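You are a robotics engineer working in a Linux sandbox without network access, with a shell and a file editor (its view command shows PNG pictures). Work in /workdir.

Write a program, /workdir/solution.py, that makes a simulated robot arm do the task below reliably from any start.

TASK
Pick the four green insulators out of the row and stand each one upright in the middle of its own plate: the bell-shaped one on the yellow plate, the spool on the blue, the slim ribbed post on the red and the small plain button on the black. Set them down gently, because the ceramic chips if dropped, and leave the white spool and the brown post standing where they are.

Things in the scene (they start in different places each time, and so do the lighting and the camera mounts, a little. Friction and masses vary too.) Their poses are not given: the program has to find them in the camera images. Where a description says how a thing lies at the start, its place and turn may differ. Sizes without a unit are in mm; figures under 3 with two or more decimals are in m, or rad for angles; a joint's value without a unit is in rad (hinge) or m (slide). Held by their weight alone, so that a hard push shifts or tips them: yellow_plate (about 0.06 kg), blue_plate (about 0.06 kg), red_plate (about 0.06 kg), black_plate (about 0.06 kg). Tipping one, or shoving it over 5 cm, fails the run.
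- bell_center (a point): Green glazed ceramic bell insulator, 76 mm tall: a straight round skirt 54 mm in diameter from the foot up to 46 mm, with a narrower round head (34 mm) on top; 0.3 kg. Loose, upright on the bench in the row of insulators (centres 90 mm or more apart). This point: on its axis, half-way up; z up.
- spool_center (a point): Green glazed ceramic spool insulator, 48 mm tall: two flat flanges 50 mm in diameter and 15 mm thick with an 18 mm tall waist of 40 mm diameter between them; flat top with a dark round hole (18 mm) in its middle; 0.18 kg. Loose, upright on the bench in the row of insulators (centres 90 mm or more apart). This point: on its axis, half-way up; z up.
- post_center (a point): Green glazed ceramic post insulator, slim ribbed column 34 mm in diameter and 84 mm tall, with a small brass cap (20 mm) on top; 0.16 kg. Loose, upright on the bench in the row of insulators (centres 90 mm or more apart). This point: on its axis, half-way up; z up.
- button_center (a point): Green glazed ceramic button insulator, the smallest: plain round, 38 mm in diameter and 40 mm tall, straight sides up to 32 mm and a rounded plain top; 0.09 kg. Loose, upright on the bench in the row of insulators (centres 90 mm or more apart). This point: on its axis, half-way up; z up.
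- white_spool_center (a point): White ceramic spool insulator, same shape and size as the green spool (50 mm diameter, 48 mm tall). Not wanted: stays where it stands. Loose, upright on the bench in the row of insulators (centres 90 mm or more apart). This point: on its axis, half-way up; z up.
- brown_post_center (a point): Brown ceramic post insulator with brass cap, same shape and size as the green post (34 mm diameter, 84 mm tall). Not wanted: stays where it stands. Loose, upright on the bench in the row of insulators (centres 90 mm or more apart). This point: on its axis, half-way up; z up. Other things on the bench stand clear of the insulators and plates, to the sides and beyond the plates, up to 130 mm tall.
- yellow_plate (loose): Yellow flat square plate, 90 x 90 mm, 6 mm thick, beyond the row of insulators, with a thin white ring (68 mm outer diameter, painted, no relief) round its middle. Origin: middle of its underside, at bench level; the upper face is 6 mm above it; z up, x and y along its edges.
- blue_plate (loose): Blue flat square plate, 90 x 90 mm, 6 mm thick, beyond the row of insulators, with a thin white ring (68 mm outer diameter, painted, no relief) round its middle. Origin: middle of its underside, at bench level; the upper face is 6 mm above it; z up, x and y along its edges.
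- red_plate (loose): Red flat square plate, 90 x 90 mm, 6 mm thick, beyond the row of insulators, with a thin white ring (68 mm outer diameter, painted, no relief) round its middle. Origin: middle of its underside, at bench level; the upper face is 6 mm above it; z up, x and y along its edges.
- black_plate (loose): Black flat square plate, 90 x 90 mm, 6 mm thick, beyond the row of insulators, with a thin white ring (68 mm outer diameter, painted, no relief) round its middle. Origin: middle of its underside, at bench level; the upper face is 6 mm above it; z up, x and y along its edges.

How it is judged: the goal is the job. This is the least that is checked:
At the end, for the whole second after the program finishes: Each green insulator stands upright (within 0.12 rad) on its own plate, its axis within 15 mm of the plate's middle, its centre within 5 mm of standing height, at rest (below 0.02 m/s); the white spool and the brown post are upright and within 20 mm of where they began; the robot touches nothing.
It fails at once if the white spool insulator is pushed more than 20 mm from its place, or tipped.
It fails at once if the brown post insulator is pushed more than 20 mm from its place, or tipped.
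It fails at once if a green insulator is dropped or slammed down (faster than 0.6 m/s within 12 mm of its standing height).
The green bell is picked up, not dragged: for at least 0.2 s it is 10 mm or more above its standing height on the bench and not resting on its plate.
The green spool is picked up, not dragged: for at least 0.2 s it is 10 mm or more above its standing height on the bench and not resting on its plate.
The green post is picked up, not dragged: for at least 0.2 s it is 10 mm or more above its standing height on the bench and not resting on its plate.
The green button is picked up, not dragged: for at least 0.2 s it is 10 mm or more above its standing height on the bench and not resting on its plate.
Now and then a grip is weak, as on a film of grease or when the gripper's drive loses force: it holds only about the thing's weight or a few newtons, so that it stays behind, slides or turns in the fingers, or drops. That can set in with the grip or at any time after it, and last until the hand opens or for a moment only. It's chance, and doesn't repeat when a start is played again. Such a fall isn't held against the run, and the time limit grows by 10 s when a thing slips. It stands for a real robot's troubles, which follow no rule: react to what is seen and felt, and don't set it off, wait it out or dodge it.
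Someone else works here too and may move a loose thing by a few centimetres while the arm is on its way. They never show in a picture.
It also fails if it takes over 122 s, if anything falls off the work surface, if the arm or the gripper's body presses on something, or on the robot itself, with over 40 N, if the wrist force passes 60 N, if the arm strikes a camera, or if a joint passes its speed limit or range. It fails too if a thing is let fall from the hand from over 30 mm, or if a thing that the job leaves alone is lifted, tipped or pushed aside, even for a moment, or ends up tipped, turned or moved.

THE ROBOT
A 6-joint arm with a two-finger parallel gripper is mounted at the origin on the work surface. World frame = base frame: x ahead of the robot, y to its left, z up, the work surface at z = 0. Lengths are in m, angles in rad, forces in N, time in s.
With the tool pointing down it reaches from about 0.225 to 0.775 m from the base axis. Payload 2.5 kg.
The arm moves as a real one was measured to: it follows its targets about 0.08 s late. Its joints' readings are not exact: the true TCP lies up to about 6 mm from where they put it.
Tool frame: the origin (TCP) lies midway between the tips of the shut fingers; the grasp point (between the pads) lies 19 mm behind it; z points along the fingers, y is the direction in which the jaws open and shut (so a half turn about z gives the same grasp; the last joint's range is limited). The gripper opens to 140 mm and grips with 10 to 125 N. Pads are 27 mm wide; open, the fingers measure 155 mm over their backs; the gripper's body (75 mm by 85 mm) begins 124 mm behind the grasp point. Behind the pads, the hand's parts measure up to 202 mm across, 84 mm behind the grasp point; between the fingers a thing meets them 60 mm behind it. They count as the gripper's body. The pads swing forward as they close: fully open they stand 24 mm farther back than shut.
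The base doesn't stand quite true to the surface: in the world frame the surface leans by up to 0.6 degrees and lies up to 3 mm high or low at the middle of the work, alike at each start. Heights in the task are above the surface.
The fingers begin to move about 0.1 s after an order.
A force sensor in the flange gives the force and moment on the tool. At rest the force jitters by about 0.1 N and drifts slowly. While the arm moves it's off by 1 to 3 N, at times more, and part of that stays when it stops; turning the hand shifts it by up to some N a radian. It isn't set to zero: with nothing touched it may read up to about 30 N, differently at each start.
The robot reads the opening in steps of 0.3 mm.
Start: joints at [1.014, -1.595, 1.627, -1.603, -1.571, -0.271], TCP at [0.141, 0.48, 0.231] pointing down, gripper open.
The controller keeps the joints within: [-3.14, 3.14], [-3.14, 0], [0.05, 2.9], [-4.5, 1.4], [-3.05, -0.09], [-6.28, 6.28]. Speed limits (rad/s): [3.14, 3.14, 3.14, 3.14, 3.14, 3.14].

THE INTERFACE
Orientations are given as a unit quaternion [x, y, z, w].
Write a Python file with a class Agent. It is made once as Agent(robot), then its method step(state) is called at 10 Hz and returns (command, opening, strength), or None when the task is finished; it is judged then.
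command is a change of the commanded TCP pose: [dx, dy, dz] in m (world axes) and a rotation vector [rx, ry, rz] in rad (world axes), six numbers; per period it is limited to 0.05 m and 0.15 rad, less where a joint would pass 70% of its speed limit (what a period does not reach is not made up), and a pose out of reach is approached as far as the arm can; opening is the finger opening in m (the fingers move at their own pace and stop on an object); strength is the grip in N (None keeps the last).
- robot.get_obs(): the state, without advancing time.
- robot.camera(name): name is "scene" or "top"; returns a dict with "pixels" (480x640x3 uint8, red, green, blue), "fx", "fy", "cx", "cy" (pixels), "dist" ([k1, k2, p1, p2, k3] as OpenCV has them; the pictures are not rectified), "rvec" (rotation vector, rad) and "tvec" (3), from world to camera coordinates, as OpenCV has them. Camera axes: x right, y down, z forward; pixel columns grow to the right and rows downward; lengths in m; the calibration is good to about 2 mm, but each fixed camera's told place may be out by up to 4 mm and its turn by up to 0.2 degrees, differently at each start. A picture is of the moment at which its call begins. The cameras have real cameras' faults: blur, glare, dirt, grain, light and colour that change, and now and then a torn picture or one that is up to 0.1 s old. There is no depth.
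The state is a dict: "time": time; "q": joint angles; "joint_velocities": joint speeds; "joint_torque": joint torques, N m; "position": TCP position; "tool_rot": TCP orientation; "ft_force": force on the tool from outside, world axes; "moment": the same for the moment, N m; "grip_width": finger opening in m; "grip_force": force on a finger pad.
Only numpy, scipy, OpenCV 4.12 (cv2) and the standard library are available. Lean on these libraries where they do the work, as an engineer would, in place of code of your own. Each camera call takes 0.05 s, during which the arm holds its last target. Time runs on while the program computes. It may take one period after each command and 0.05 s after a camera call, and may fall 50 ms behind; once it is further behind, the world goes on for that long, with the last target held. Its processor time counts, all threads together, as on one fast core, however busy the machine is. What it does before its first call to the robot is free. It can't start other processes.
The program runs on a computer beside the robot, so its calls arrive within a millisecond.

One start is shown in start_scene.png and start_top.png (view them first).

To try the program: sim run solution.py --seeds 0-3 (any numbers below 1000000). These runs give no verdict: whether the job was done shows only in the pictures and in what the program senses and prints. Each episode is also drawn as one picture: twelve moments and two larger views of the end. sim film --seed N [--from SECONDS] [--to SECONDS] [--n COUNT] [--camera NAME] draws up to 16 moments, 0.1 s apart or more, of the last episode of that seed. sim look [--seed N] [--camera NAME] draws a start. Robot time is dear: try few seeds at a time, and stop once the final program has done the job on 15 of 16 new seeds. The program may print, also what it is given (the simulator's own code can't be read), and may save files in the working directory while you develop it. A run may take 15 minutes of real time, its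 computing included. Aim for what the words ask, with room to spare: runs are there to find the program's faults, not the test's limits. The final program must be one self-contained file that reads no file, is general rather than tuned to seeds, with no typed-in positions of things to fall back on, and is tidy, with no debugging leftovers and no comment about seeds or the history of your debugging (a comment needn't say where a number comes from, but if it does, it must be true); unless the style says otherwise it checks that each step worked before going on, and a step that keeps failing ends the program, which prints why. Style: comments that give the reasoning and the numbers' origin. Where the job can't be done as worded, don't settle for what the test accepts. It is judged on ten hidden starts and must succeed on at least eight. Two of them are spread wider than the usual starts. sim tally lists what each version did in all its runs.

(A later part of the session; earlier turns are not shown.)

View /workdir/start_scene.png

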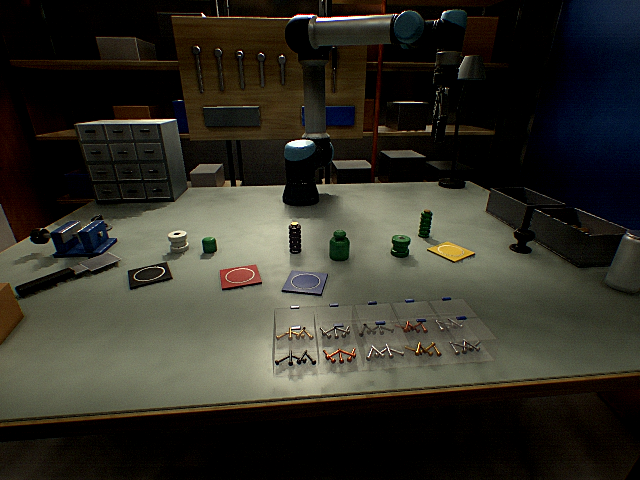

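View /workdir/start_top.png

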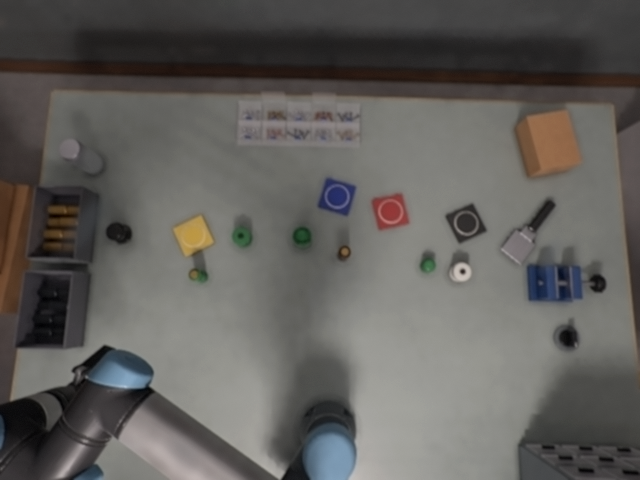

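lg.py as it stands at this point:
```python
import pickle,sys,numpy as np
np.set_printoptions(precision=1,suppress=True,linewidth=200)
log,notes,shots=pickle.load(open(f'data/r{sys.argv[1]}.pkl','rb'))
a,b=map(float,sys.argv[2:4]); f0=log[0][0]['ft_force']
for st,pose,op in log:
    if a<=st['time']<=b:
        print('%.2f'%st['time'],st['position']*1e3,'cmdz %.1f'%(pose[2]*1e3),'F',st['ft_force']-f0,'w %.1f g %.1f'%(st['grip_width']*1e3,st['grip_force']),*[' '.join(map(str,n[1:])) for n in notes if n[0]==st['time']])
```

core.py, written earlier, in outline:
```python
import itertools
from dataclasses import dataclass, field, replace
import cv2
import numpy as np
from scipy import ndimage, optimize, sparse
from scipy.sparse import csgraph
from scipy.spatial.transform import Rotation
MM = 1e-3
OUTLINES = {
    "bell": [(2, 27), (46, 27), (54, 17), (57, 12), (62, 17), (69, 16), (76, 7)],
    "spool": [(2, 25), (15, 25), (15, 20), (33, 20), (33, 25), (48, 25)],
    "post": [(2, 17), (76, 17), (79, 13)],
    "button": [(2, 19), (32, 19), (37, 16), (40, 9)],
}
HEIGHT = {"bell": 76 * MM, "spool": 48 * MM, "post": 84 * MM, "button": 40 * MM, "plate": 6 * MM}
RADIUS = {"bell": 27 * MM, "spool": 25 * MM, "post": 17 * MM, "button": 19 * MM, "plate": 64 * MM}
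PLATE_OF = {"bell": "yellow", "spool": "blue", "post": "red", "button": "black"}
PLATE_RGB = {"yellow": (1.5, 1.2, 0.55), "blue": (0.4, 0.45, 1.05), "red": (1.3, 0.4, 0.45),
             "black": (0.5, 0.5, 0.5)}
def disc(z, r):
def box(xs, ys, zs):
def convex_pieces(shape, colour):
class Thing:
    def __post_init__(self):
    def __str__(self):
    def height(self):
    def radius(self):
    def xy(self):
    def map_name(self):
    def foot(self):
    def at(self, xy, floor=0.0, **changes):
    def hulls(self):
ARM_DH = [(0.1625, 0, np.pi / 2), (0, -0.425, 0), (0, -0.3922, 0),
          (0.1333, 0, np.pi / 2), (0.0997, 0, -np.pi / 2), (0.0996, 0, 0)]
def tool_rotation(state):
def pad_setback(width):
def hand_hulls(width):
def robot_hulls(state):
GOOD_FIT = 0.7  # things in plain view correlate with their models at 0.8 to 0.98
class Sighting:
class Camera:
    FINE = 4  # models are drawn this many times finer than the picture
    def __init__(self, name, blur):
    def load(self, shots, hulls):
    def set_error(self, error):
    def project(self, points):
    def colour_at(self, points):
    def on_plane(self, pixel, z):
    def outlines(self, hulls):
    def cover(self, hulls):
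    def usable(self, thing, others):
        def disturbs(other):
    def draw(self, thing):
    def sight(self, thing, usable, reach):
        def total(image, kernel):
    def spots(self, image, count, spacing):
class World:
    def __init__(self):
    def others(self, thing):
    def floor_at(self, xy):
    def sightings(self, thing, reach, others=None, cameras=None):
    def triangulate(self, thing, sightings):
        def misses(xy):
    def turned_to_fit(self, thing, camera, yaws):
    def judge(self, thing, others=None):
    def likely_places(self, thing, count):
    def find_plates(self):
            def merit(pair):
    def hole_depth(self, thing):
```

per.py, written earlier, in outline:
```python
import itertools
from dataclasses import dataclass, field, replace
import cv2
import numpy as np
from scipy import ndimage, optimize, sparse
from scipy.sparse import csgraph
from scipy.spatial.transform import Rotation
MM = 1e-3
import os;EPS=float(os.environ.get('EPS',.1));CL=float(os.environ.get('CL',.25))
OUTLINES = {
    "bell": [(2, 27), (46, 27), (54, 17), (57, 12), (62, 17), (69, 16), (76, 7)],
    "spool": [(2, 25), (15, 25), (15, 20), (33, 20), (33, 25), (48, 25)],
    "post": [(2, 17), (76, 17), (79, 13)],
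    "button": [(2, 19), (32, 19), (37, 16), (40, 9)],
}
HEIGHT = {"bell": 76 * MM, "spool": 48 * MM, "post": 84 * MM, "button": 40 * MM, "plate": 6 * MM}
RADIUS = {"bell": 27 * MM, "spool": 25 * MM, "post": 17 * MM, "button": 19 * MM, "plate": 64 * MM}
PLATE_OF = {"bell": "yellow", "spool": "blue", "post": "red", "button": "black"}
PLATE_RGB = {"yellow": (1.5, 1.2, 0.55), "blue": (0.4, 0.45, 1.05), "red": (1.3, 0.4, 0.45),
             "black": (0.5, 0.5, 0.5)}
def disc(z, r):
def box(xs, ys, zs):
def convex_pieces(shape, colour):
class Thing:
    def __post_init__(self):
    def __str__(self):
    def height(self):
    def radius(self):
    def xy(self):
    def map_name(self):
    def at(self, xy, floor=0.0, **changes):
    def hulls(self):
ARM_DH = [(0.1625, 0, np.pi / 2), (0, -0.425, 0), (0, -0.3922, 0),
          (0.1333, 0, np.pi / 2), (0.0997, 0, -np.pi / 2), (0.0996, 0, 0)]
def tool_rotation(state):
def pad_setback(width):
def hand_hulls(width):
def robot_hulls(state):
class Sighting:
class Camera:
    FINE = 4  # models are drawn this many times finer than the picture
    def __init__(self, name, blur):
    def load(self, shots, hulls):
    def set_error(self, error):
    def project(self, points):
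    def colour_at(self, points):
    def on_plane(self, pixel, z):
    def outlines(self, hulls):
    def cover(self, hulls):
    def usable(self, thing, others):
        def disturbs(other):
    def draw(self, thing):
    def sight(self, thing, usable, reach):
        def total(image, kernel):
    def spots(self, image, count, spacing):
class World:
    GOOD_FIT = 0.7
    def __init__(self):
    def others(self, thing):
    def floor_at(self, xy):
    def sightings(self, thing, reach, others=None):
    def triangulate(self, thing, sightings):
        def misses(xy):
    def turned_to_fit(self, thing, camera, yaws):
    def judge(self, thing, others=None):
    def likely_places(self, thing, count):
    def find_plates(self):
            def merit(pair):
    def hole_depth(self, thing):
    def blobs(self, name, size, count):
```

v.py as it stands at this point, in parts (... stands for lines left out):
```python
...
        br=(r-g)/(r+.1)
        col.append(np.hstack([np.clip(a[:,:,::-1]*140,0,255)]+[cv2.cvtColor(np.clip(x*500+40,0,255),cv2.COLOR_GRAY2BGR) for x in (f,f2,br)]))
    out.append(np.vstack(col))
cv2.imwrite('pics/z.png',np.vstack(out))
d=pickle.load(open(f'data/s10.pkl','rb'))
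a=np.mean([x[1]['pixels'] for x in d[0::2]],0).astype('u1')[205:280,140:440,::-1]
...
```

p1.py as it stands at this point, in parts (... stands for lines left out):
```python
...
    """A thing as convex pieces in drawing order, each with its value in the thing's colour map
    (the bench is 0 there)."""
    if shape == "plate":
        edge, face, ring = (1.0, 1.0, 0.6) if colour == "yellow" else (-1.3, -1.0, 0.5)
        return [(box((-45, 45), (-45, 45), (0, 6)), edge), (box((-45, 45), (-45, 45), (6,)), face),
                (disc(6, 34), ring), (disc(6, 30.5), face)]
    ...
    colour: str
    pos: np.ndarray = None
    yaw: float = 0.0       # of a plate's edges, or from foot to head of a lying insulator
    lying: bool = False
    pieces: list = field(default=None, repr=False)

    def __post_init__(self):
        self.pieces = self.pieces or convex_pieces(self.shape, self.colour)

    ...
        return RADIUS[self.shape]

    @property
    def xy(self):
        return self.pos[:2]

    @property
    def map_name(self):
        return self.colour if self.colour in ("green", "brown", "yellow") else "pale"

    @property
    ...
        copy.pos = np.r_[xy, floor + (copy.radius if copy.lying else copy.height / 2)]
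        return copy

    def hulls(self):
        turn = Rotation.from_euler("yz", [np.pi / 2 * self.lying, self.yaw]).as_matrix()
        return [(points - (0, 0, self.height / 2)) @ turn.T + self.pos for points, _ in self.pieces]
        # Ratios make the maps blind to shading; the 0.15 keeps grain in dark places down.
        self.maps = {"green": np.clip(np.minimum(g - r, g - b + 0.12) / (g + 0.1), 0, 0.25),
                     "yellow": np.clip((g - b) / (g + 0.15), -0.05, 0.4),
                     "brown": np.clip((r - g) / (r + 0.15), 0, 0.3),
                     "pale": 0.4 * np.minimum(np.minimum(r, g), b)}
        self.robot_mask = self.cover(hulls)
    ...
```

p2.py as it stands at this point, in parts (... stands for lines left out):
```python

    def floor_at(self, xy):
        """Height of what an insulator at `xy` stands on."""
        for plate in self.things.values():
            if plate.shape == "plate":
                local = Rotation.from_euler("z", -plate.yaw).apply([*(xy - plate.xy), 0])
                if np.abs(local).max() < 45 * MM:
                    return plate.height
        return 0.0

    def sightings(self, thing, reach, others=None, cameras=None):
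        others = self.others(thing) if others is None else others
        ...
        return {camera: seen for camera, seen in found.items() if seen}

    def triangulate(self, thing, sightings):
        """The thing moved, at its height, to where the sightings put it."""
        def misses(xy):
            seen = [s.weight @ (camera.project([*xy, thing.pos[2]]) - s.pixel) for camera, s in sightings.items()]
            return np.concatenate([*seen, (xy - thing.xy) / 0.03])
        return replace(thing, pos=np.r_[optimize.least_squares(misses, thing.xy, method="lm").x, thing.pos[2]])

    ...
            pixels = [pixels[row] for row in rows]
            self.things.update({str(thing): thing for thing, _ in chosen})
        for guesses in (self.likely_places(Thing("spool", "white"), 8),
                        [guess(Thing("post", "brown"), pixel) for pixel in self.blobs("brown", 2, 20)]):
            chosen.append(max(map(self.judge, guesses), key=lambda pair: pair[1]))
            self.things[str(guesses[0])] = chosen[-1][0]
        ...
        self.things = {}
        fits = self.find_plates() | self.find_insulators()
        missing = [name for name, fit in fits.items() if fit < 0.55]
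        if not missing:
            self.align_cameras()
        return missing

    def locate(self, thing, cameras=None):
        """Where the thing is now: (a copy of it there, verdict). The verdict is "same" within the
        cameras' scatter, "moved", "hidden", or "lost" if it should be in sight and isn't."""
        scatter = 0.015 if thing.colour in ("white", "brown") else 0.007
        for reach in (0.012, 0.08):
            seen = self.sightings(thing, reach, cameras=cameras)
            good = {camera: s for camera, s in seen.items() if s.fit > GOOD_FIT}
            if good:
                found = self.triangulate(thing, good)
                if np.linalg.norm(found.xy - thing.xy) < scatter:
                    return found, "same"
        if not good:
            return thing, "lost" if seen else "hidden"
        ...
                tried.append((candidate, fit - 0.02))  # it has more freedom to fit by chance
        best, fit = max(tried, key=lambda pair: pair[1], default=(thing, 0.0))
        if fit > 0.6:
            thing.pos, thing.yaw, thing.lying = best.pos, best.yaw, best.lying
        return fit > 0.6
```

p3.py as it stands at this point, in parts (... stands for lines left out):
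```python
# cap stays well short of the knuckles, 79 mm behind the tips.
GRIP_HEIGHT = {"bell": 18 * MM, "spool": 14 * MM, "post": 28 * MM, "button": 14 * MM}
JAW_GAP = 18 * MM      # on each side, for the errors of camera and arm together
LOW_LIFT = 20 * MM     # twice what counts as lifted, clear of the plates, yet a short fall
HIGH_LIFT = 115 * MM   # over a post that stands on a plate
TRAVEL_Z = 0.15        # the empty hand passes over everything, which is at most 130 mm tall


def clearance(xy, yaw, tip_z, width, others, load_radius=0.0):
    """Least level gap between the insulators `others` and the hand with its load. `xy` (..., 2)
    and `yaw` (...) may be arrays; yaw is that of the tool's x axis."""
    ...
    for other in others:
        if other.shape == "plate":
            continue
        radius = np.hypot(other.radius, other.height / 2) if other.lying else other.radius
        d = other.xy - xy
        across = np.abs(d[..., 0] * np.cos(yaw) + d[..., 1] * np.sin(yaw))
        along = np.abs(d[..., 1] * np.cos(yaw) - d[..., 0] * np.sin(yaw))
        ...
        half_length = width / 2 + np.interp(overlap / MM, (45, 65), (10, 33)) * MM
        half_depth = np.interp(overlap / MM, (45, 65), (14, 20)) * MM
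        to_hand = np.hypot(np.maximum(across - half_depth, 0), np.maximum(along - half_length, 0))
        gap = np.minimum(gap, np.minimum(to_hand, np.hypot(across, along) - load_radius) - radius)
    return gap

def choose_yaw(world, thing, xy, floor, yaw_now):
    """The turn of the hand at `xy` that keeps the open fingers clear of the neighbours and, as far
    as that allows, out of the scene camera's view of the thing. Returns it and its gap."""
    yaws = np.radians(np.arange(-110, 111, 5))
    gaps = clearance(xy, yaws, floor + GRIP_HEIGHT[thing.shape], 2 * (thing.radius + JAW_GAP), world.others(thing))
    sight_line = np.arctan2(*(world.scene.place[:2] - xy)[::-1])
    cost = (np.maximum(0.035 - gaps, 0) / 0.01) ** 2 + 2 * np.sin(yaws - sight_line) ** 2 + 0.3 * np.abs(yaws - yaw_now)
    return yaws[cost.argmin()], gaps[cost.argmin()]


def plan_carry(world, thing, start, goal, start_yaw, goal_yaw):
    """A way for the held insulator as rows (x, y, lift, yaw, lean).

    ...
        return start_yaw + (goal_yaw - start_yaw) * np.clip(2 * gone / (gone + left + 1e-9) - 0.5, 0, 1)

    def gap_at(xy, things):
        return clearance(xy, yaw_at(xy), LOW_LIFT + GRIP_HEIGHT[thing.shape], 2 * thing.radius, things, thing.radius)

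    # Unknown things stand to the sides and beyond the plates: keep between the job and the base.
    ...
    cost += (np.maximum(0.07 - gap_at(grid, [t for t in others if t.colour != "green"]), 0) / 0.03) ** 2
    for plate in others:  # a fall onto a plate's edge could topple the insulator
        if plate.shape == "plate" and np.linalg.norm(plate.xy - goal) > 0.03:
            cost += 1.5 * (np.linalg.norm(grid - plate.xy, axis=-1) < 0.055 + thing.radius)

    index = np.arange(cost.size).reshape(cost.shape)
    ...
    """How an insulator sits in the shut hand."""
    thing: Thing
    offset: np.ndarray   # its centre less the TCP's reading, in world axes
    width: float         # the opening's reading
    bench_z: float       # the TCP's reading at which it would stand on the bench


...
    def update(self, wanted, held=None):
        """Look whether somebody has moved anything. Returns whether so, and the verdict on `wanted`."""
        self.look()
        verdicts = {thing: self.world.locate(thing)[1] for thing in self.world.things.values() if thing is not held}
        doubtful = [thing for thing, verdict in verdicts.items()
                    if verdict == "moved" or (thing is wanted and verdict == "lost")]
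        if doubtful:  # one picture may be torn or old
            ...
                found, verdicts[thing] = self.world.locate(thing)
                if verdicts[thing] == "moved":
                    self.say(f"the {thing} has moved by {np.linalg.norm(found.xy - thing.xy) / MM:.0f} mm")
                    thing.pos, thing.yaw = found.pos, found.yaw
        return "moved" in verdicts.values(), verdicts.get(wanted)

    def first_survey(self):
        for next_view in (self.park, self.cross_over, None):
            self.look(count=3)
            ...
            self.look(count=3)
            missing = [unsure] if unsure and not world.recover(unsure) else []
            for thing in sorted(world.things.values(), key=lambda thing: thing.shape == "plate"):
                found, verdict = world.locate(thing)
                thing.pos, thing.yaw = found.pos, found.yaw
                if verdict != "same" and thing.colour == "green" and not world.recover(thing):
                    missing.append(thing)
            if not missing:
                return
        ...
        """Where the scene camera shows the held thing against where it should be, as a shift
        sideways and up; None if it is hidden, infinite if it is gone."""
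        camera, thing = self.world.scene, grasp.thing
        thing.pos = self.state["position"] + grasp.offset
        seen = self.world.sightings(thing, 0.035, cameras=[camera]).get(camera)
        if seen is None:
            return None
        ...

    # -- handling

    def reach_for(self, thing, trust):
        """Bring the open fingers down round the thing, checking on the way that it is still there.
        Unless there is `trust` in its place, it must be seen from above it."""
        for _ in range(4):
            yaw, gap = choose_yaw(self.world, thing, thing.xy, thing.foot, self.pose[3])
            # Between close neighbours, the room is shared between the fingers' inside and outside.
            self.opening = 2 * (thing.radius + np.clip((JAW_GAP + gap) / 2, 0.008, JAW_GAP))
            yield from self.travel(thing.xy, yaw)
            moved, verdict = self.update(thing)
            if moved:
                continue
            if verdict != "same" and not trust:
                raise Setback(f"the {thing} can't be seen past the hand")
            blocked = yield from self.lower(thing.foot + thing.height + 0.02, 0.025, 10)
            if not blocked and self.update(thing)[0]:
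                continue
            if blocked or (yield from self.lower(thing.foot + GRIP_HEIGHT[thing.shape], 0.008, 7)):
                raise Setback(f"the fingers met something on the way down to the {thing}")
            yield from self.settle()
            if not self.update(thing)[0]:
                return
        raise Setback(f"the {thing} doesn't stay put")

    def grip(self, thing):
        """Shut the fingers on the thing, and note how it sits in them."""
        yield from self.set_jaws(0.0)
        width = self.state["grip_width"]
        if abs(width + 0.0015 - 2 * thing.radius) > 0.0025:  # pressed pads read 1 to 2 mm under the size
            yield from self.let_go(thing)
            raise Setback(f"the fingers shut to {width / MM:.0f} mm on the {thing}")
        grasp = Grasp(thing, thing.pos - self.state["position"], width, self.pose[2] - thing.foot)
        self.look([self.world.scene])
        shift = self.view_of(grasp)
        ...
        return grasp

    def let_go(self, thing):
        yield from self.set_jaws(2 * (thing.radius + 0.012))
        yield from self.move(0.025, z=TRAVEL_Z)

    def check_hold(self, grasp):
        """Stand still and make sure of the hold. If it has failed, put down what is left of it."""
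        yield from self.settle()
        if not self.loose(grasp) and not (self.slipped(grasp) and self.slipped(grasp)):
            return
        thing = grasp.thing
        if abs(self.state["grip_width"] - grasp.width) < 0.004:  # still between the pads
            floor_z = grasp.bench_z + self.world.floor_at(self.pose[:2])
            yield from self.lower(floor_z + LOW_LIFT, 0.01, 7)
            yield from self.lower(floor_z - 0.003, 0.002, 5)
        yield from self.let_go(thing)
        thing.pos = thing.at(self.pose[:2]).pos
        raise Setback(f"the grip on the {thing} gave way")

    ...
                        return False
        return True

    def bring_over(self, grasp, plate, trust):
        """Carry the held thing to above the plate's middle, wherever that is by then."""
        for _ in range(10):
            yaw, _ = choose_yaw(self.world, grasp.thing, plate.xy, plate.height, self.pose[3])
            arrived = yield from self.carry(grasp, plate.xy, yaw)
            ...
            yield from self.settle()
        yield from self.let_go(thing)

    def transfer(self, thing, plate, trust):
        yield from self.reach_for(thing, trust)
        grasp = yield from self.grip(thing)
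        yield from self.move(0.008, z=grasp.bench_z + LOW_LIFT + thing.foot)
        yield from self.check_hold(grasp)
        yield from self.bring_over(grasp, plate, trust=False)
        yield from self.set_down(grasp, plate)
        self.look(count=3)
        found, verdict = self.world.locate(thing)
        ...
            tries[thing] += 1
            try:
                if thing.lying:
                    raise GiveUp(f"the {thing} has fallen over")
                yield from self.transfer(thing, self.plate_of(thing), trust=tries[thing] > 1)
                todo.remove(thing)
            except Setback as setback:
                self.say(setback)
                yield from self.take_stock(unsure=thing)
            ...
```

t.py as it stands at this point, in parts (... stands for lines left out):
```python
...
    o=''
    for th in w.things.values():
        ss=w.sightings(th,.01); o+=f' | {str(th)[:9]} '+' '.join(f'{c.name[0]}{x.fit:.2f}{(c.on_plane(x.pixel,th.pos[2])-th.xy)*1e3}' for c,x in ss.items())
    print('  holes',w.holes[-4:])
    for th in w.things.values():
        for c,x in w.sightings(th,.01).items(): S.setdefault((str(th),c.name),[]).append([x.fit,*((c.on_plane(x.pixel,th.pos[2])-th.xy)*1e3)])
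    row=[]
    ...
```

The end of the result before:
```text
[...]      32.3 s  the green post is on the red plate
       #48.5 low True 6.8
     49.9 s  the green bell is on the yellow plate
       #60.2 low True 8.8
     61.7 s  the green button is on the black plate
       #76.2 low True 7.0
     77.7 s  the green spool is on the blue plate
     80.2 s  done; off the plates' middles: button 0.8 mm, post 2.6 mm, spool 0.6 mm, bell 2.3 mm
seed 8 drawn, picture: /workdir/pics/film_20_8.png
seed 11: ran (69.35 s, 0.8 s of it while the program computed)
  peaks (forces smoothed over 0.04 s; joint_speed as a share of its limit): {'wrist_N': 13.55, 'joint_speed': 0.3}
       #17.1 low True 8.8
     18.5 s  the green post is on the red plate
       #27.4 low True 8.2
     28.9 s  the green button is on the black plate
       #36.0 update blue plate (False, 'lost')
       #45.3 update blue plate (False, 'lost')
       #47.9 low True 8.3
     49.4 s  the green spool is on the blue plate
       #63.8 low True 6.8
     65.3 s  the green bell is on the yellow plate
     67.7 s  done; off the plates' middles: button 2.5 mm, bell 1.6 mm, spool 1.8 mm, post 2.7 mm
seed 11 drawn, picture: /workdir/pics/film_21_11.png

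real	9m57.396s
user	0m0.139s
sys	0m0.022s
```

```bash
cd /workdir; python3 lg.py 5 19.3 23; python3 lg.py 8 6 9.5
cat > crop.py <<'E'
import pickle,cv2,numpy as np,sys
from core import *
ims=[]
for a in sys.argv[1:]:
    s,t0,nm=a.split(':'); t0=float(t0)
    log,notes,shots=pickle.load(open(f'/workdir/data/r{s}.pkl','rb'))
    n,st,d=min((s for s in shots if s[0][0]==nm),key=lambda s:abs(s[1]['time']-t0))
    d=dict(d,pixels=cv2.imdecode(d['pixels'],1)); c=Camera(n,1); c.load([d],robot_hulls(st))
    u,v=c.project(st['position'])
    im=cv2.resize(cv2.getRectSubPix(d['pixels'][:,:,::-1].copy(),(160,120),(u,v)),None,fx=3,fy=3,interpolation=cv2.INTER_CUBIC)
    cv2.putText(im,f"{s} {st['time']:.1f}",(5,15),0,.5,(0,255,255)); ims.append(im)
while len(ims)%4: ims.append(ims[0]*0)
cv2.imwrite('pics/z.png',np.vstack([np.hstack(ims[i:i+4]) for i in range(0,len(ims),4)]))
E
python3 crop.py 11:36:s 11:36:t 11:45.3:s 11:41:t 8:24.7:s 8:24.7:t 8:27.8:s 8:27.8:t
```

View /workdir/pics/z.png

```text
19.34 [476.9 186.1  14. ] cmdz 14.0 F [ 2.5 -2.1  0.6] w 85.9 g 0.0
19.44 [476.9 186.   14. ] cmdz 14.0 F [ 2.7 -1.7  0.6] w 63.7 g 0.0
19.54 [477.1 186.   14.3] cmdz 14.0 F [ 2.6 -2.7  4.4] w 48.6 g 24.4
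19.64 [477.1 186.   14.2] cmdz 15.1 F [ 2.8 -2.7  4.6] w 48.6 g 24.4 slip green spool [-1.  -3.8 -0.8]
19.79 [476.9 186.   14.4] cmdz 18.4 F [ 3.5 -1.9 -1.6] w 48.6 g 25.0
19.89 [476.7 186.   15.9] cmdz 24.0 F [ 3.1 -2.3 -1.6] w 48.4 g 22.6
19.99 [476.6 186.   19.7] cmdz 29.6 F [ 3.5 -2.7 -1.7] w 48.4 g 21.5
20.09 [476.7 186.   25.2] cmdz 32.9 F [ 2.5 -2.4 -2.1] w 48.4 g 21.7
20.19 [476.8 186.1  30.1] cmdz 34.0 F [ 3.4 -2.3 -1. ] w 48.1 g 21.7
20.29 [476.9 186.   32.9] cmdz 34.0 F [ 2.7 -2.  -1.9] w 48.1 g 21.7
20.39 [476.8 186.   33.9] cmdz 34.0 F [ 3.1 -2.1 -1.7] w 48.1 g 21.7 slip green spool [  0.5   1.8 -19.3] slip green spool [  0.5   2.1 -19.5]
20.59 [476.8 186.   33.9] cmdz 34.0 F [ 3.4 -2.1 -1.6] w 48.1 g 21.8
20.69 [476.8 186.   33.9] cmdz 34.0 F [ 3.4 -2.4 -1.8] w 48.1 g 21.8
20.79 [476.8 186.1  33.9] cmdz 33.7 F [ 3.3 -2.  -1.5] w 48.1 g 21.8
20.89 [476.8 186.   33.9] cmdz 32.7 F [ 2.1 -2.3  1.8] w 48.1 g 22.0
20.99 [477.  186.   33.5] cmdz 31.1 F [ 2.5 -3.1  2.5] w 48.1 g 22.2
21.09 [477.  186.   32.4] cmdz 29.2 F [ 3.3 -3.1  2.3] w 48.1 g 22.7
21.19 [477.  186.   30.8] cmdz 27.3 F [ 3.2 -3.4  3.2] w 48.1 g 23.4
21.29 [477.  186.   28.9] cmdz 25.4 F [ 3.7 -2.9  3. ] w 48.1 g 24.3
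21.39 [477.  185.9  27. ] cmdz 23.5 F [ 3.9 -2.1  3.4] w 48.1 g 25.3
21.49 [477.  185.9  25.1] cmdz 21.5 F [ 2.9 -2.6  3.5] w 48.1 g 26.3
21.59 [477.  185.9  23.1] cmdz 19.6 F [ 2.8 -3.2  2.6] w 48.4 g 22.0
21.69 [477.  185.9  21.2] cmdz 17.7 F [ 3.1 -2.7  2.6] w 48.4 g 21.8
21.79 [477.  185.9  19.3] cmdz 15.8 F [ 3.6 -2.4  2.7] w 48.4 g 21.8
21.89 [477.  186.   17.4] cmdz 13.9 F [ 3.  -2.2  2.5] w 48.4 g 21.8
21.99 [477.  186.   15.4] cmdz 12.3 F [ 2.9 -3.   2.7] w 48.4 g 21.8
22.09 [477.  186.   13.6] cmdz 11.3 F [ 3.5 -2.6  2.3] w 48.6 g 21.8
22.19 [477.  186.   12.2] cmdz 11.0 F [ 3.2 -2.3  2.1] w 48.6 g 21.8
22.29 [477.  186.   11.4] cmdz 11.0 F [ 3.1 -1.4  1.9] w 48.6 g 21.8
22.39 [477.  186.   11.1] cmdz 11.0 F [ 3.4 -2.   2.5] w 48.6 g 21.8 low False 0.1
22.49 [477.  186.   11.1] cmdz 11.0 F [ 3.2 -1.9  2.7] w 48.6 g 21.8
22.59 [476.9 186.   11. ] cmdz 11.0 F [ 3.  -1.6  0.7] w 70.9 g 0.0
22.69 [476.9 186.   11. ] cmdz 11.0 F [ 3.2 -1.5  0.5] w 73.9 g 0.0
22.79 [476.9 186.   11. ] cmdz 14.9 F [ 3.3 -1.6  0.5] w 73.9 g 0.0
22.89 [476.7 186.   12.1] cmdz 26.4 F [ 3.1 -1.2 -0.4] w 73.9 g 0.0
22.99 [476.6 186.   18. ] cmdz 45.8 F [ 3.5 -0.9 -1.8] w 73.9 g 0.0
6.09 [433.6 308.6  28.2] cmdz 29.1 F [-1.3  5.8  2.7] w 33.1 g 24.8 slip green post [-1.1 -3.   0.5]
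6.24 [433.4 308.6  28.3] cmdz 32.4 F [-1.2  6.  -1.7] w 33.1 g 24.4
6.34 [433.2 308.6  29.9] cmdz 38.0 F [-0.6  7.7 -1.3] w 33.4 g 15.4
6.44 [433.2 308.5  33.8] cmdz 43.6 F [-0.5  6.2 -1.9] w 33.4 g 14.1
6.54 [433.3 308.6  39.2] cmdz 46.9 F [-1.3  5.4 -1.9] w 33.4 g 12.5
6.64 [433.4 308.6  44.2] cmdz 48.0 F [-1.2  6.5 -1.1] w 33.4 g 11.2
6.74 [433.4 308.6  47. ] cmdz 48.0 F [-0.3  6.5 -1.4] w 33.1 g 14.9
6.84 [433.4 308.6  47.9] cmdz 48.0 F [-0.6  6.3 -2.2] w 33.1 g 14.9
6.94 [433.3 308.6  47.9] cmdz 48.0 F [-0.   6.3 -1.9] w 33.1 g 14.9
7.04 [433.3 308.6  47.9] cmdz 48.0 F [-0.1  6.3 -2. ] w 33.1 g 14.9
7.14 [433.3 308.6  47.9] cmdz 47.7 F [-0.3  6.3 -1.9] w 33.1 g 14.9
7.24 [433.4 308.6  47.9] cmdz 46.7 F [-0.5  5.7 -0.1] w 33.1 g 15.0
7.34 [433.5 308.6  47.5] cmdz 45.1 F [-0.5  5.5  0.5] w 33.1 g 15.2
7.44 [433.5 308.6  46.4] cmdz 43.2 F [-1.4  5.3  1.4] w 33.1 g 15.6
7.54 [433.5 308.6  44.7] cmdz 41.3 F [-0.8  5.6  2.3] w 33.1 g 16.2
7.64 [433.5 308.6  42.8] cmdz 39.4 F [-1.3  6.6  2. ] w 33.1 g 16.9
7.74 [433.5 308.6  41. ] cmdz 37.5 F [-0.9  6.2  2.6] w 33.1 g 17.7
7.84 [433.5 308.6  39. ] cmdz 35.5 F [-1.8  6.   2.4] w 33.1 g 18.4
7.94 [433.5 308.6  37.1] cmdz 33.6 F [-1.   5.2  1.4] w 33.4 g 15.4
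8.04 [433.5 308.6  35.1] cmdz 31.7 F [-1.2  5.3  1.7] w 33.4 g 15.2
8.14 [433.5 308.6  33.3] cmdz 29.8 F [-1.4  5.5  1.4] w 33.4 g 15.2
8.24 [433.5 308.6  31.3] cmdz 27.9 F [-0.8  5.9  1.5] w 33.4 g 15.2
8.34 [433.5 308.6  29.4] cmdz 26.3 F [-0.5  5.7  1.4] w 33.4 g 15.2
8.44 [433.5 308.6  27.6] cmdz 25.3 F [-1.1  6.1  1.7] w 33.4 g 15.2
8.54 [433.4 308.6  26.1] cmdz 25.0 F [-1.4  6.2  2. ] w 33.4 g 15.2
8.64 [433.4 308.6  25.3] cmdz 25.0 F [-1.4  5.5  2. ] w 33.4 g 15.2
8.74 [433.4 308.6  25.1] cmdz 25.0 F [-1.3  6.   1.9] w 33.4 g 15.2 low False 0.1
8.84 [433.5 308.6  25.1] cmdz 25.0 F [-1.   5.9  1.7] w 33.6 g 15.1
8.94 [433.4 308.6  25. ] cmdz 25.0 F [-1.   6.8  0.4] w 55.6 g 0.0
9.04 [433.4 308.6  25. ] cmdz 25.0 F [-0.6  6.7  0.3] w 58.1 g 0.0
9.14 [433.4 308.6  25. ] cmdz 28.5 F [-0.7  6.5  0.4] w 58.1 g 0.0
9.24 [433.3 308.5  26. ] cmdz 38.9 F [-1.2  6.7 -0.4] w 58.1 g 0.0
9.34 [433.1 308.5  31.3] cmdz 56.2 F [-0.9  6.7 -1.3] w 58.1 g 0.0
9.44 [433.2 308.5  43.3] cmdz 77.1 F [-1.   6.4 -3.1] w 58.1 g 0.0
```

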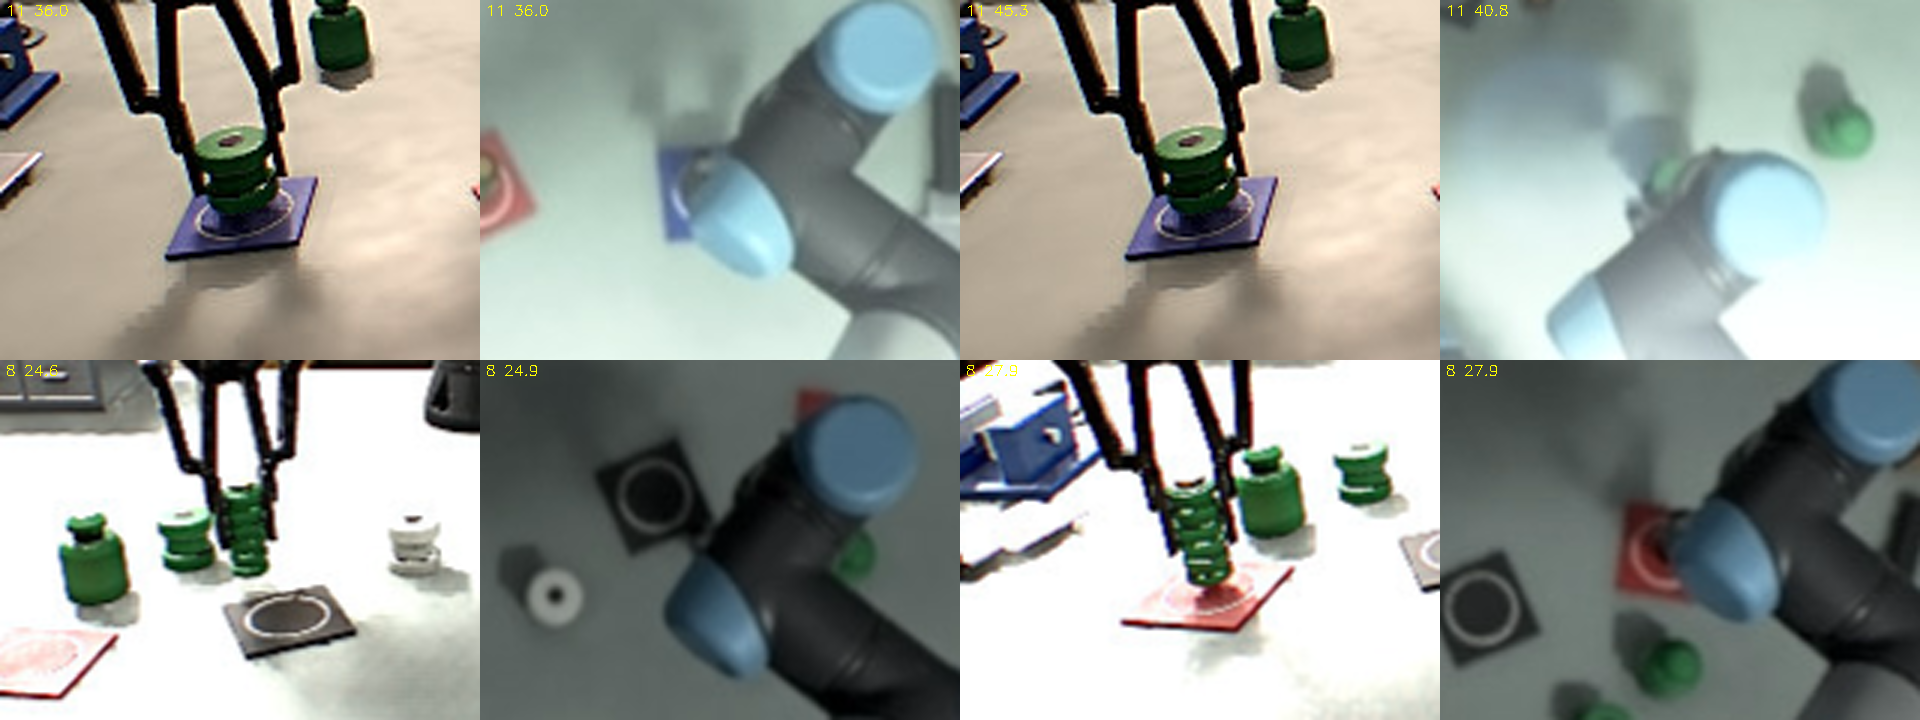

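```bash
cd /workdir; python3 - <<'E'
def sub(s,a,b):
    assert s.count(a)==1,(s.count(a),a); return s.replace(a,b)
a=open('p1.py').read()
a=sub(a,'''        edge, face, ring = (1.0, 1.0, 0.6) if colour == "yellow" else (-1.3, -1.0, 0.5)''','''        edge, face, ring = (-1.3, -1.0, 0.5) if colour == "black" else (1.0, 1.0, 0.5)''')
a=sub(a,'''        return self.colour if self.colour in ("green", "brown", "yellow") else "pale"''','''        return {"white": "pale", "black": "pale", "brown": "red"}.get(self.colour, self.colour)''')
a=sub(a,'''"brown": np.clip((r - g) / (r + 0.15), 0, 0.3),''','''"red": np.clip((r - g) / (r + 0.15), 0, 0.4),
                     "blue": np.clip((b - g) / (b + 0.15), -0.05, 0.4),''')
a=sub(a,'''    lying: bool = False
''','''    lying: bool = False
    rough: bool = False    # last placed by the scene camera alone, which judges distance poorly
    glare: tuple = (0, 0)  # px by which highlights displace it in the scene camera
''')
a=sub(a,'''    @property
    def xy(self):''','''    @property
    def spread(self):
        """The radius it takes up on the bench."""
        return np.hypot(self.radius, self.height / 2) if self.lying else self.radius

    @property
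    def xy(self):''')
open('p1.py','w').write(a)

b=open('p2.py').read()
b=sub(b,'self.blobs("brown", 2, 20)','self.blobs("red", 2, 20)')
b=sub(b,'''            seen = [s.weight @ (camera.project([*xy, thing.pos[2]]) - s.pixel) for camera, s in sightings.items()]
''','''            seen = [s.weight @ (camera.project([*xy, thing.pos[2]]) - s.pixel + glare[camera])
                    for camera, s in sightings.items()]
''')
b=sub(b,'''put it."""
        def misses''','''put it."""
        glare = {self.top: (0, 0), self.scene: thing.glare}

        def misses''')
b=sub(b,'''        if not missing:
            self.align_cameras()
        return missing
''','''        if not missing:
            self.align_cameras()
            for thing in self.things.values():
                self.note_glare(thing)
        return missing

    def note_glare(self, thing):
        """With its place well known, note how far off the scene camera sees the thing, so that
        this isn't taken for a move later."""
        seen = self.sightings(thing, 0.008, cameras=[self.scene]).get(self.scene)
        good = seen and seen.fit > GOOD_FIT and seen.share > 0.7
        thing.glare = np.clip(seen.pixel - self.scene.project(thing.pos), -2, 2) if good else (0, 0)
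''')
b=sub(b,'''                found = self.triangulate(thing, good)
                if np''','''                found = self.triangulate(thing, good)
                found.rough = self.top not in good or good[self.top].share < 0.6
                if np''')
b=sub(b,'''            thing.pos, thing.yaw, thing.lying = best.pos, best.yaw, best.lying
''','''            thing.adopt(replace(best, rough=False))
        self.tried=tried
''')
open('p2.py','w').write(b)
a=open('p1.py').read()
a=sub(a,'''    def hulls(self):''','''    def adopt(self, found):
        """Take over the pose of a copy."""
        self.pos, self.yaw, self.lying, self.rough = found.pos, found.yaw, found.lying, found.rough

    def hulls(self):''')
open('p1.py','w').write(a)

c=open('p3.py').read()
c=sub(c,'''        radius = np.hypot(other.radius, other.height / 2) if other.lying else other.radius
''','')
c=sub(c,"- load_radius) - radius)","- load_radius) - other.spread)")
c=sub(c,'''def clearance(''','''def grip_height(thing):
    """A lying insulator is held just below its axis."""
    return thing.radius - 10 * MM if thing.lying else GRIP_HEIGHT[thing.shape]


def clearance(''')
c=sub(c,'''    yaws = np.radians(np.arange(-110, 111, 5))
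    gaps = clearance(xy, yaws, floor + GRIP_HEIGHT[thing.shape],''','''    yaws = np.radians(np.arange(-110, 111, 5))
    if thing.lying:  # the jaws have to shut across it
        yaws = np.array([(thing.yaw + np.pi / 2) % np.pi - np.pi / 2])
    gaps = clearance(xy, yaws, floor + grip_height(thing),''')
c=sub(c,"LOW_LIFT + GRIP_HEIGHT[thing.shape], 2 * thing.radius, things, thing.radius)","LOW_LIFT + grip_height(thing), 2 * thing.radius, things, thing.spread)")
c=sub(c,'''def plan_carry(''','''def safe_spot(world, thing, xy, yaw):
    """The place nearest to `xy` where the held thing can stand clear of the others and not on the
    edge of a plate."""
    spots = xy + np.mgrid[-0.12:0.12:49j, -0.12:0.12:49j].reshape(2, -1).T
    others = world.others(thing)
    bad = clearance(spots, yaw, grip_height(thing), 2 * (thing.radius + RELEASE_GAP), others, thing.spread) < 0.008
    for plate in others:
        if plate.shape == "plate":
            bad |= np.abs(plate.beyond_edge(spots)) < thing.radius + 4 * MM
    return spots[(np.linalg.norm(spots - xy, axis=1) + bad).argmin()]


def plan_carry(''')
c=sub(c,"cost += 1.5 * (np.linalg.norm(grid - plate.xy, axis=-1) < 0.055 + thing.radius)","cost += 1.5 * (plate.beyond_edge(grid) < thing.spread + 0.008)")
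c=sub(c,'''LOW_LIFT = 20''','''RELEASE_GAP = 12 * MM  # on each side of a thing that the jaws have centred
LOW_LIFT = 20''')
c=sub(c,"2 * (thing.radius + 0.012)","2 * (thing.radius + RELEASE_GAP)")
c=sub(c,'''    width: float         # the opening's reading
''','''    turn: float          # its yaw less the hand's
    width: float         # the opening's reading
''')
c=sub(c,'''thing.pos - self.state["position"], width, self.pose[2] - thing.foot)''','''thing.pos - self.state["position"], thing.yaw - self.pose[3], width,
                      self.pose[2] - thing.foot)
        thing.glare = (0, 0)''')
c=sub(c,'''        thing.pos = self.state["position"] + grasp.offset
''','''        thing.pos, thing.yaw = self.state["position"] + grasp.offset, self.pose[3] + grasp.turn
''')
c=sub(c,'''        verdicts = {thing: self.world.locate(thing)[1] for thing in self.world.things.values() if thing is not held}
''','''        verdicts = {}
        for thing in self.world.things.values():
            if thing is not held:
                found, verdicts[thing] = self.world.locate(thing)
                if verdicts[thing] == "same" and thing.rough and not found.rough:
                    thing.adopt(found)
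''')
c=sub(c,'''mm")
                    thing.pos, thing.yaw = found.pos, found.yaw''','''mm")
                    thing.adopt(found)''')
c=sub(c,'''                thing.pos, thing.yaw = found.pos, found.yaw
                if verdict != "same" and thing.colour == "green" and not world.recover(thing):
                    missing.append(thing)
''','''                thing.adopt(found)
                if verdict != "same" and thing.colour == "green" and not world.recover(thing):
                    missing.append(thing)
                world.note_glare(thing)
''')
c=sub(c,'''                found, verdict = world.locate(thing)
                thing.adopt''','''                found, verdict = world.locate(replace(thing, glare=(0, 0)))
                thing.adopt''')
i=c.index('    def reach_for'); j=c.index('    def grip(')
c=c[:i]+'''    def reach_for(self, thing, trust):
        """Bring the open fingers down round the thing, checking on the way that it is still there.
        Unless there is `trust` in its place, it must be seen from above it."""
        measured = False
        for _ in range(5):
            if thing.rough and not measured:  # the pads are too narrow for the scene camera's guess
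                yield from self.take_stock()
                measured = trust = True
            yaw, gap = choose_yaw(self.world, thing, thing.xy, thing.foot, self.pose[3])
            # Between close neighbours, the room is shared between the fingers' inside and outside.
            self.opening = 2 * (thing.radius + np.clip((JAW_GAP + gap) / 2, 0.008, JAW_GAP))
            yield from self.travel(thing.xy, yaw)
            moved, verdict = self.update(thing)
            if moved:
                continue
            if verdict != "same" and not trust:
                raise Setback(f"the {thing} can't be seen past the hand")
            blocked = yield from self.lower(2 * thing.pos[2] - thing.foot + 0.02, 0.025, 10)
            if not blocked and self.update(thing)[0]:
                continue
            if blocked or (yield from self.lower(thing.foot + max(grip_height(thing), 0.014), 0.008, 7)):
                raise Setback(f"the fingers met something on the way down to the {thing}")
            if thing.lying:  # so near the bench, its height has to be felt
                yield from self.lower(thing.foot - 0.018, 0.0015, 5)
                yield from self.move(0.005, z=self.pose[2] + pad_setback(self.opening) + grip_height(thing))
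            yield from self.settle()
            if not self.update(thing)[0]:
                return
        raise Setback(f"the {thing} doesn't stay put")

'''+c[j:]
c=sub(c,'''        if not self.loose(grasp) and not (self.slipped(grasp) and self.slipped(grasp)):
            return
        thing = grasp.thing
        if abs(self.state["grip_width"] - grasp.width) < 0.004:  # still between the pads
            floor_z = grasp.bench_z + self.world.floor_at(self.pose[:2])
            yield from self.lower(floor_z + LOW_LIFT, 0.01, 7)
            yield from self.lower(floor_z - 0.003, 0.002, 5)
        yield from self.let_go(thing)
''','''        slipped = self.slipped(grasp) and self.slipped(grasp)  # one picture may be torn or old
        if not slipped and not self.loose(grasp):
            return
        thing = grasp.thing
        if abs(self.state["grip_width"] - grasp.width) < 0.004:  # still between the pads
            if not slipped or self.pose[2] > grasp.bench_z + 2 * LOW_LIFT:  # and still in the air
                yield from self.move(0.008, xy=safe_spot(self.world, thing, self.pose[:2], self.pose[3]))
            yield from self.lower(grasp.bench_z + LOW_LIFT, 0.01, 7)
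            yield from self.lower(grasp.bench_z + self.world.floor_at(self.pose[:2]) - 0.003, 0.002, 5)
        yield from self.let_go(thing)
''')
c=sub(c,'''    def bring_over(self, grasp, plate, trust):
        """Carry the held thing to above the plate's middle, wherever that is by then."""
''','''    def bring_over(self, grasp, plate):
        """Carry the held thing to above the plate's middle, wherever that is by then."""
        trust = False
''')
c=sub(c,'''    def transfer(self, thing, plate, trust):
        yield from self.reach_for(thing, trust)
        grasp = yield from self.grip(thing)
        yield from self.move(0.008, z=grasp.bench_z + LOW_LIFT + thing.foot)
        yield from self.check_hold(grasp)
        yield from self.bring_over(grasp, plate, trust=False)
''','''    def pick_up(self, thing, trust):
        yield from self.reach_for(thing, trust)
        grasp = yield from self.grip(thing)
        yield from self.move(0.008, z=self.pose[2] + LOW_LIFT)
        yield from self.check_hold(grasp)
        return grasp

    def stand_up(self, thing):
        """Put a fallen insulator back on its foot. It is laid crosswise in the free strip before
        the base, taken again with the hand leaning 45 degrees towards its head, and turned until
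        the hand leans 45 degrees the other way."""
        grasp = yield from self.pick_up(thing, trust=True)
        others = [other.xy for other in self.world.others(thing)]
        spot = max((np.array([0.3, y]) for y in np.linspace(-0.12, 0.12, 7)),
                   key=lambda xy: min(np.linalg.norm((others - xy) * (1, 0.5), axis=1).min(), 0.16)
                   - 0.05 * abs(xy[1] - self.pose[1]))
        for _ in range(5):
            arrived = yield from self.carry(grasp, spot, np.copysign(np.pi / 2, self.pose[3]))
            yield from self.check_hold(grasp)
            if arrived:
                break
        if not arrived or not (yield from self.lower(grasp.bench_z - 0.015, 0.0015, 5)):
            yield from self.let_go(thing)
            raise Setback(f"the {thing} couldn't be laid down")
        centre = self.pose[:3] + (0, 0, thing.radius - grip_height(thing))

        def swing(lean, rise):
            """Lean the hand about the thing's centre, the tips 5 mm past it, and raise both."""
            ends = np.linspace([*centre, *self.pose[3:]], [*centre + (0, 0, rise), self.pose[3], lean], 20)
            ends[:, :3] += [hand_rotation(*end[3:]).apply((0, 0, 0.005)) for end in ends]
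            for pose in pace(np.vstack([self.pose, ends]), 0.01):
                yield from self.command(pose)
            centre[2] += rise
            yield from self.settle()

        lean = np.copysign(np.pi / 4, np.cos(grasp.turn))
        yield from self.set_jaws(2 * (thing.radius + 0.005))
        yield from swing(lean, 0)
        yield from self.set_jaws(0.0)
        if not self.loose(grasp):
            headroom = thing.spread + 0.012  # of the centre over the bench while it turns
            yield from swing(lean, headroom - thing.radius)
            yield from swing(-lean, 0)
            yield from self.lower(self.pose[2] - headroom + thing.height / 2 - 0.012, 0.001, 5)
        yield from self.let_go(thing)
        yield from self.take_stock(unsure=thing)
        self.say(f"the {thing} {'still lies' if thing.lying else 'stands again'}")

    def transfer(self, thing, plate, trust):
        grasp = yield from self.pick_up(thing, trust)
        yield from self.bring_over(grasp, plate)
''')
c=sub(c,'''                    raise GiveUp(f"the {thing} has fallen over")
                yield from self.transfer(thing, self.plate_of(thing), trust=tries[thing] > 1)
                todo.remove(thing)
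''','''                    yield from self.stand_up(thing)
                else:
                    yield from self.transfer(thing, self.plate_of(thing), trust=tries[thing] > 1)
                    todo.remove(thing)
''')
open('p3.py','w').write(c)
a=open('p1.py').read()
a=sub(a,'''    def hulls(self):''','''    def beyond_edge(self, xy):
        """How far points lie outside a plate's square; negative on it."""
        c, s = np.cos(self.yaw), np.sin(self.yaw)
        return np.abs((xy - self.xy) @ np.array([[c, -s], [s, c]])).max(axis=-1) - 45 * MM

    def hulls(self):''')
open('p1.py','w').write(a)
b=open('p2.py').read()
b=sub(b,'''        for plate in self.things.values():
            if plate.shape == "plate":
                local = Rotation.from_euler("z", -plate.yaw).apply([*(xy - plate.xy), 0])
                if np.abs(local).max() < 45 * MM:
                    return plate.height
        return 0.0
''','''        on_plate = any(thing.shape == "plate" and thing.beyond_edge(xy) < 0 for thing in self.things.values())
        return HEIGHT["plate"] * on_plate
''')
open('p2.py','w').write(b)
t=open('t.py').read()
t=t.replace("from per","from core")
i=t.index("    print(s,m"); j=t.index("    o=''")
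t=t[:i]+"""    print(s,m,'cpu',round(time.process_time()-t1,2),end=' ')
    for th in list(w.things.values()):
        if th.colour=='green':
            p=th.pos; t=time.process_time(); w.recover(th); print(th.shape,'up %.2f lie %.2f d %.1f t %.1f|'%(max(f for x,f in w.tried if not x.lying),max(f for x,f in w.tried if x.lying),np.linalg.norm(th.pos-p)*1e3,time.process_time()-t),end=' '); th.pos=p; th.lying=False
    print()
"""+t[j:].replace("    print('  holes',w.holes[-4:])\n","")
open('t.py','w').write(t)
E
cat p1.py p2.py p3.py > core.py; python3 t.py
```

```text
0 [] cpu 0.93 button up 0.98 lie 0.94 d 0.5 t 0.4| bell up 0.96 lie 0.81 d 0.1 t 0.5| spool up 1.02 lie 0.89 d 1.0 t 0.4| post up 0.84 lie 0.57 d 3.6 t 0.4| 
1 [] cpu 0.85 post up 0.85 lie 0.60 d 0.2 t 0.4| button up 0.98 lie 0.95 d 0.0 t 0.4| spool up 1.02 lie 0.88 d 0.3 t 0.4| bell up 0.96 lie 0.82 d 0.4 t 0.5| 
2 [] cpu 0.83 button up 0.97 lie 0.93 d 0.1 t 0.4| post up 0.91 lie 0.55 d 0.8 t 0.4| bell up 0.96 lie 0.83 d 0.7 t 0.5| spool up 1.01 lie 0.85 d 0.3 t 0.4| 
3 [] cpu 0.84 button up 0.98 lie 0.94 d 0.5 t 0.4| spool up 1.01 lie 0.89 d 1.2 t 0.4| bell up 0.97 lie 0.81 d 0.3 t 0.5| post up 0.90 lie 0.58 d 1.5 t 0.4| 
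4 [] cpu 0.8 button up 0.98 lie 0.94 d 1.0 t 0.4| post up 0.87 lie 0.61 d 0.3 t 0.4| bell up 0.92 lie 0.81 d 0.3 t 0.4| spool up 0.98 lie 0.86 d 0.4 t 0.4| 
5 [] cpu 0.82 button up 0.97 lie 0.95 d 0.2 t 0.4| spool up 1.02 lie 0.89 d 1.3 t 0.4| post up 0.92 lie 0.58 d 1.5 t 0.4| bell up 0.97 lie 0.79 d 0.2 t 0.4| 
6 [] cpu 0.81 button up 0.97 lie 0.94 d 0.2 t 0.4| bell up 0.97 lie 0.87 d 0.1 t 0.5| spool up 0.97 lie 0.84 d 0.2 t 0.4| post up 0.86 lie 0.55 d 0.5 t 0.4| 
7 [] cpu 0.79 button up 0.98 lie 0.95 d 0.5 t 0.4| post up 0.91 lie 0.61 d 0.3 t 0.4| bell up 0.97 lie 0.81 d 0.3 t 0.4| spool up 1.02 lie 0.87 d 0.3 t 0.4| 
8 [] cpu 0.86 button up 0.97 lie 0.95 d 0.3 t 0.4| post up 0.92 lie 0.63 d 0.9 t 0.4| spool up 0.95 lie 0.87 d 0.4 t 0.4| bell up 0.93 lie 0.79 d 0.1 t 0.4| 
9 [] cpu 0.81 button up 0.99 lie 0.95 d 0.4 t 0.4| bell up 0.98 lie 0.83 d 0.3 t 0.5| spool up 1.03 lie 0.87 d 0.7 t 0.4| post up 0.87 lie 0.58 d 1.7 t 0.4| 
10 [] cpu 0.82 button up 0.97 lie 0.92 d 0.3 t 0.4| spool up 0.98 lie 0.87 d 0.5 t 0.4| bell up 0.98 lie 0.84 d 0.4 t 0.5| post up 0.84 lie 0.55 d 2.9 t 0.4| 
11 [] cpu 0.79 button up 0.98 lie 0.95 d 0.4 t 0.4| bell up 0.92 lie 0.78 d 0.2 t 0.4| spool up 0.97 lie 0.86 d 0.5 t 0.4| post up 0.94 lie 0.63 d 0.8 t 0.4| 
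('black plate', 'scene') fit [0.9  0.91 0.93 0.95] med [0.39 0.14] std [2.39 1.42] max [4.79 3.56]
('black plate', 'top') fit [0.88 0.91 0.95 0.96] med [-0.26  0.08] std [0.4  0.51] max [0.72 1.34]
('blue plate', 'scene') fit [0.93 0.94 0.95 0.97] med [-0.93  0.17] std [0.85 0.5 ] max [2.65 1.16]
('blue plate', 'top') fit [0.97 0.98 0.98 0.99] med [ 0.17 -0.19] std [0.36 0.28] max [0.76 0.75]
('brown post', 'scene') fit [0.4  0.43 0.8  0.87] med [-1.12 -1.34] std [3.03 1.25] max [8.06 2.9 ]
('brown post', 'top') fit [0.82 0.87 0.87 0.94] med [0.43 1.41] std [1.56 3.68] max [5.16 9.65]
('green bell', 'scene') fit [0.87 0.88 0.89 0.97] med [-1.23 -0.29] std [1.05 0.38] max [3.32 0.76]
('green bell', 'top') fit [0.95 0.95 0.96 0.98] med [ 0.17 -0.03] std [0.13 0.24] max [0.27 0.61]
('green button', 'scene') fit [0.94 0.96 0.97 0.98] med [ 0.45 -0.35] std [1.39 0.83] max [3.62 2.09]
('green button', 'top') fit [0.96 0.96 0.97 0.98] med [-0.05 -0.11] std [0.22 0.4 ] max [0.69 0.83]
('green post', 'scene') fit [0.8  0.83 0.91 0.96] med [ 0.33 -0.06] std [1.41 1.57] max [2.94 2.63]
('green post', 'top') fit [0.72 0.78 0.78 0.86] med [-0.37 -0.27] std [0.6  1.51] max [1.73 3.61]
('green spool', 'scene') fit [0.83 0.87 0.88 0.96] med [1.45 0.02] std [1.5  0.68] max [4.76 1.4 ]
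('green spool', 'top') fit [0.95 0.96 0.97 0.97] med [-0.28  0.03] std [0.19 0.57] max [0.85 1.21]
('red plate', 'scene') fit [0.58 0.94 0.96 0.97] med [-0.77  0.  ] std [1.6  1.05] max [3.28 3.06]
('red plate', 'top') fit [0.97 0.98 0.98 0.98] med [0.13 0.01] std [0.19 0.22] max [0.41 0.5 ]
('white spool', 'top') fit [0.71 0.73 0.79 0.83] med [0.4  0.38] std [1.05 0.69] max [2.33 1.77]
('yellow plate', 'scene') fit [0.53 0.83 0.95 0.97] med [-1.11  0.15] std [1.1  0.43] max [2.77 1.13]
('yellow plate', 'top') fit [0.96 0.96 0.97 0.97] med [ 0.11 -0.08] std [0.39 0.3 ] max [0.82 0.57]
```

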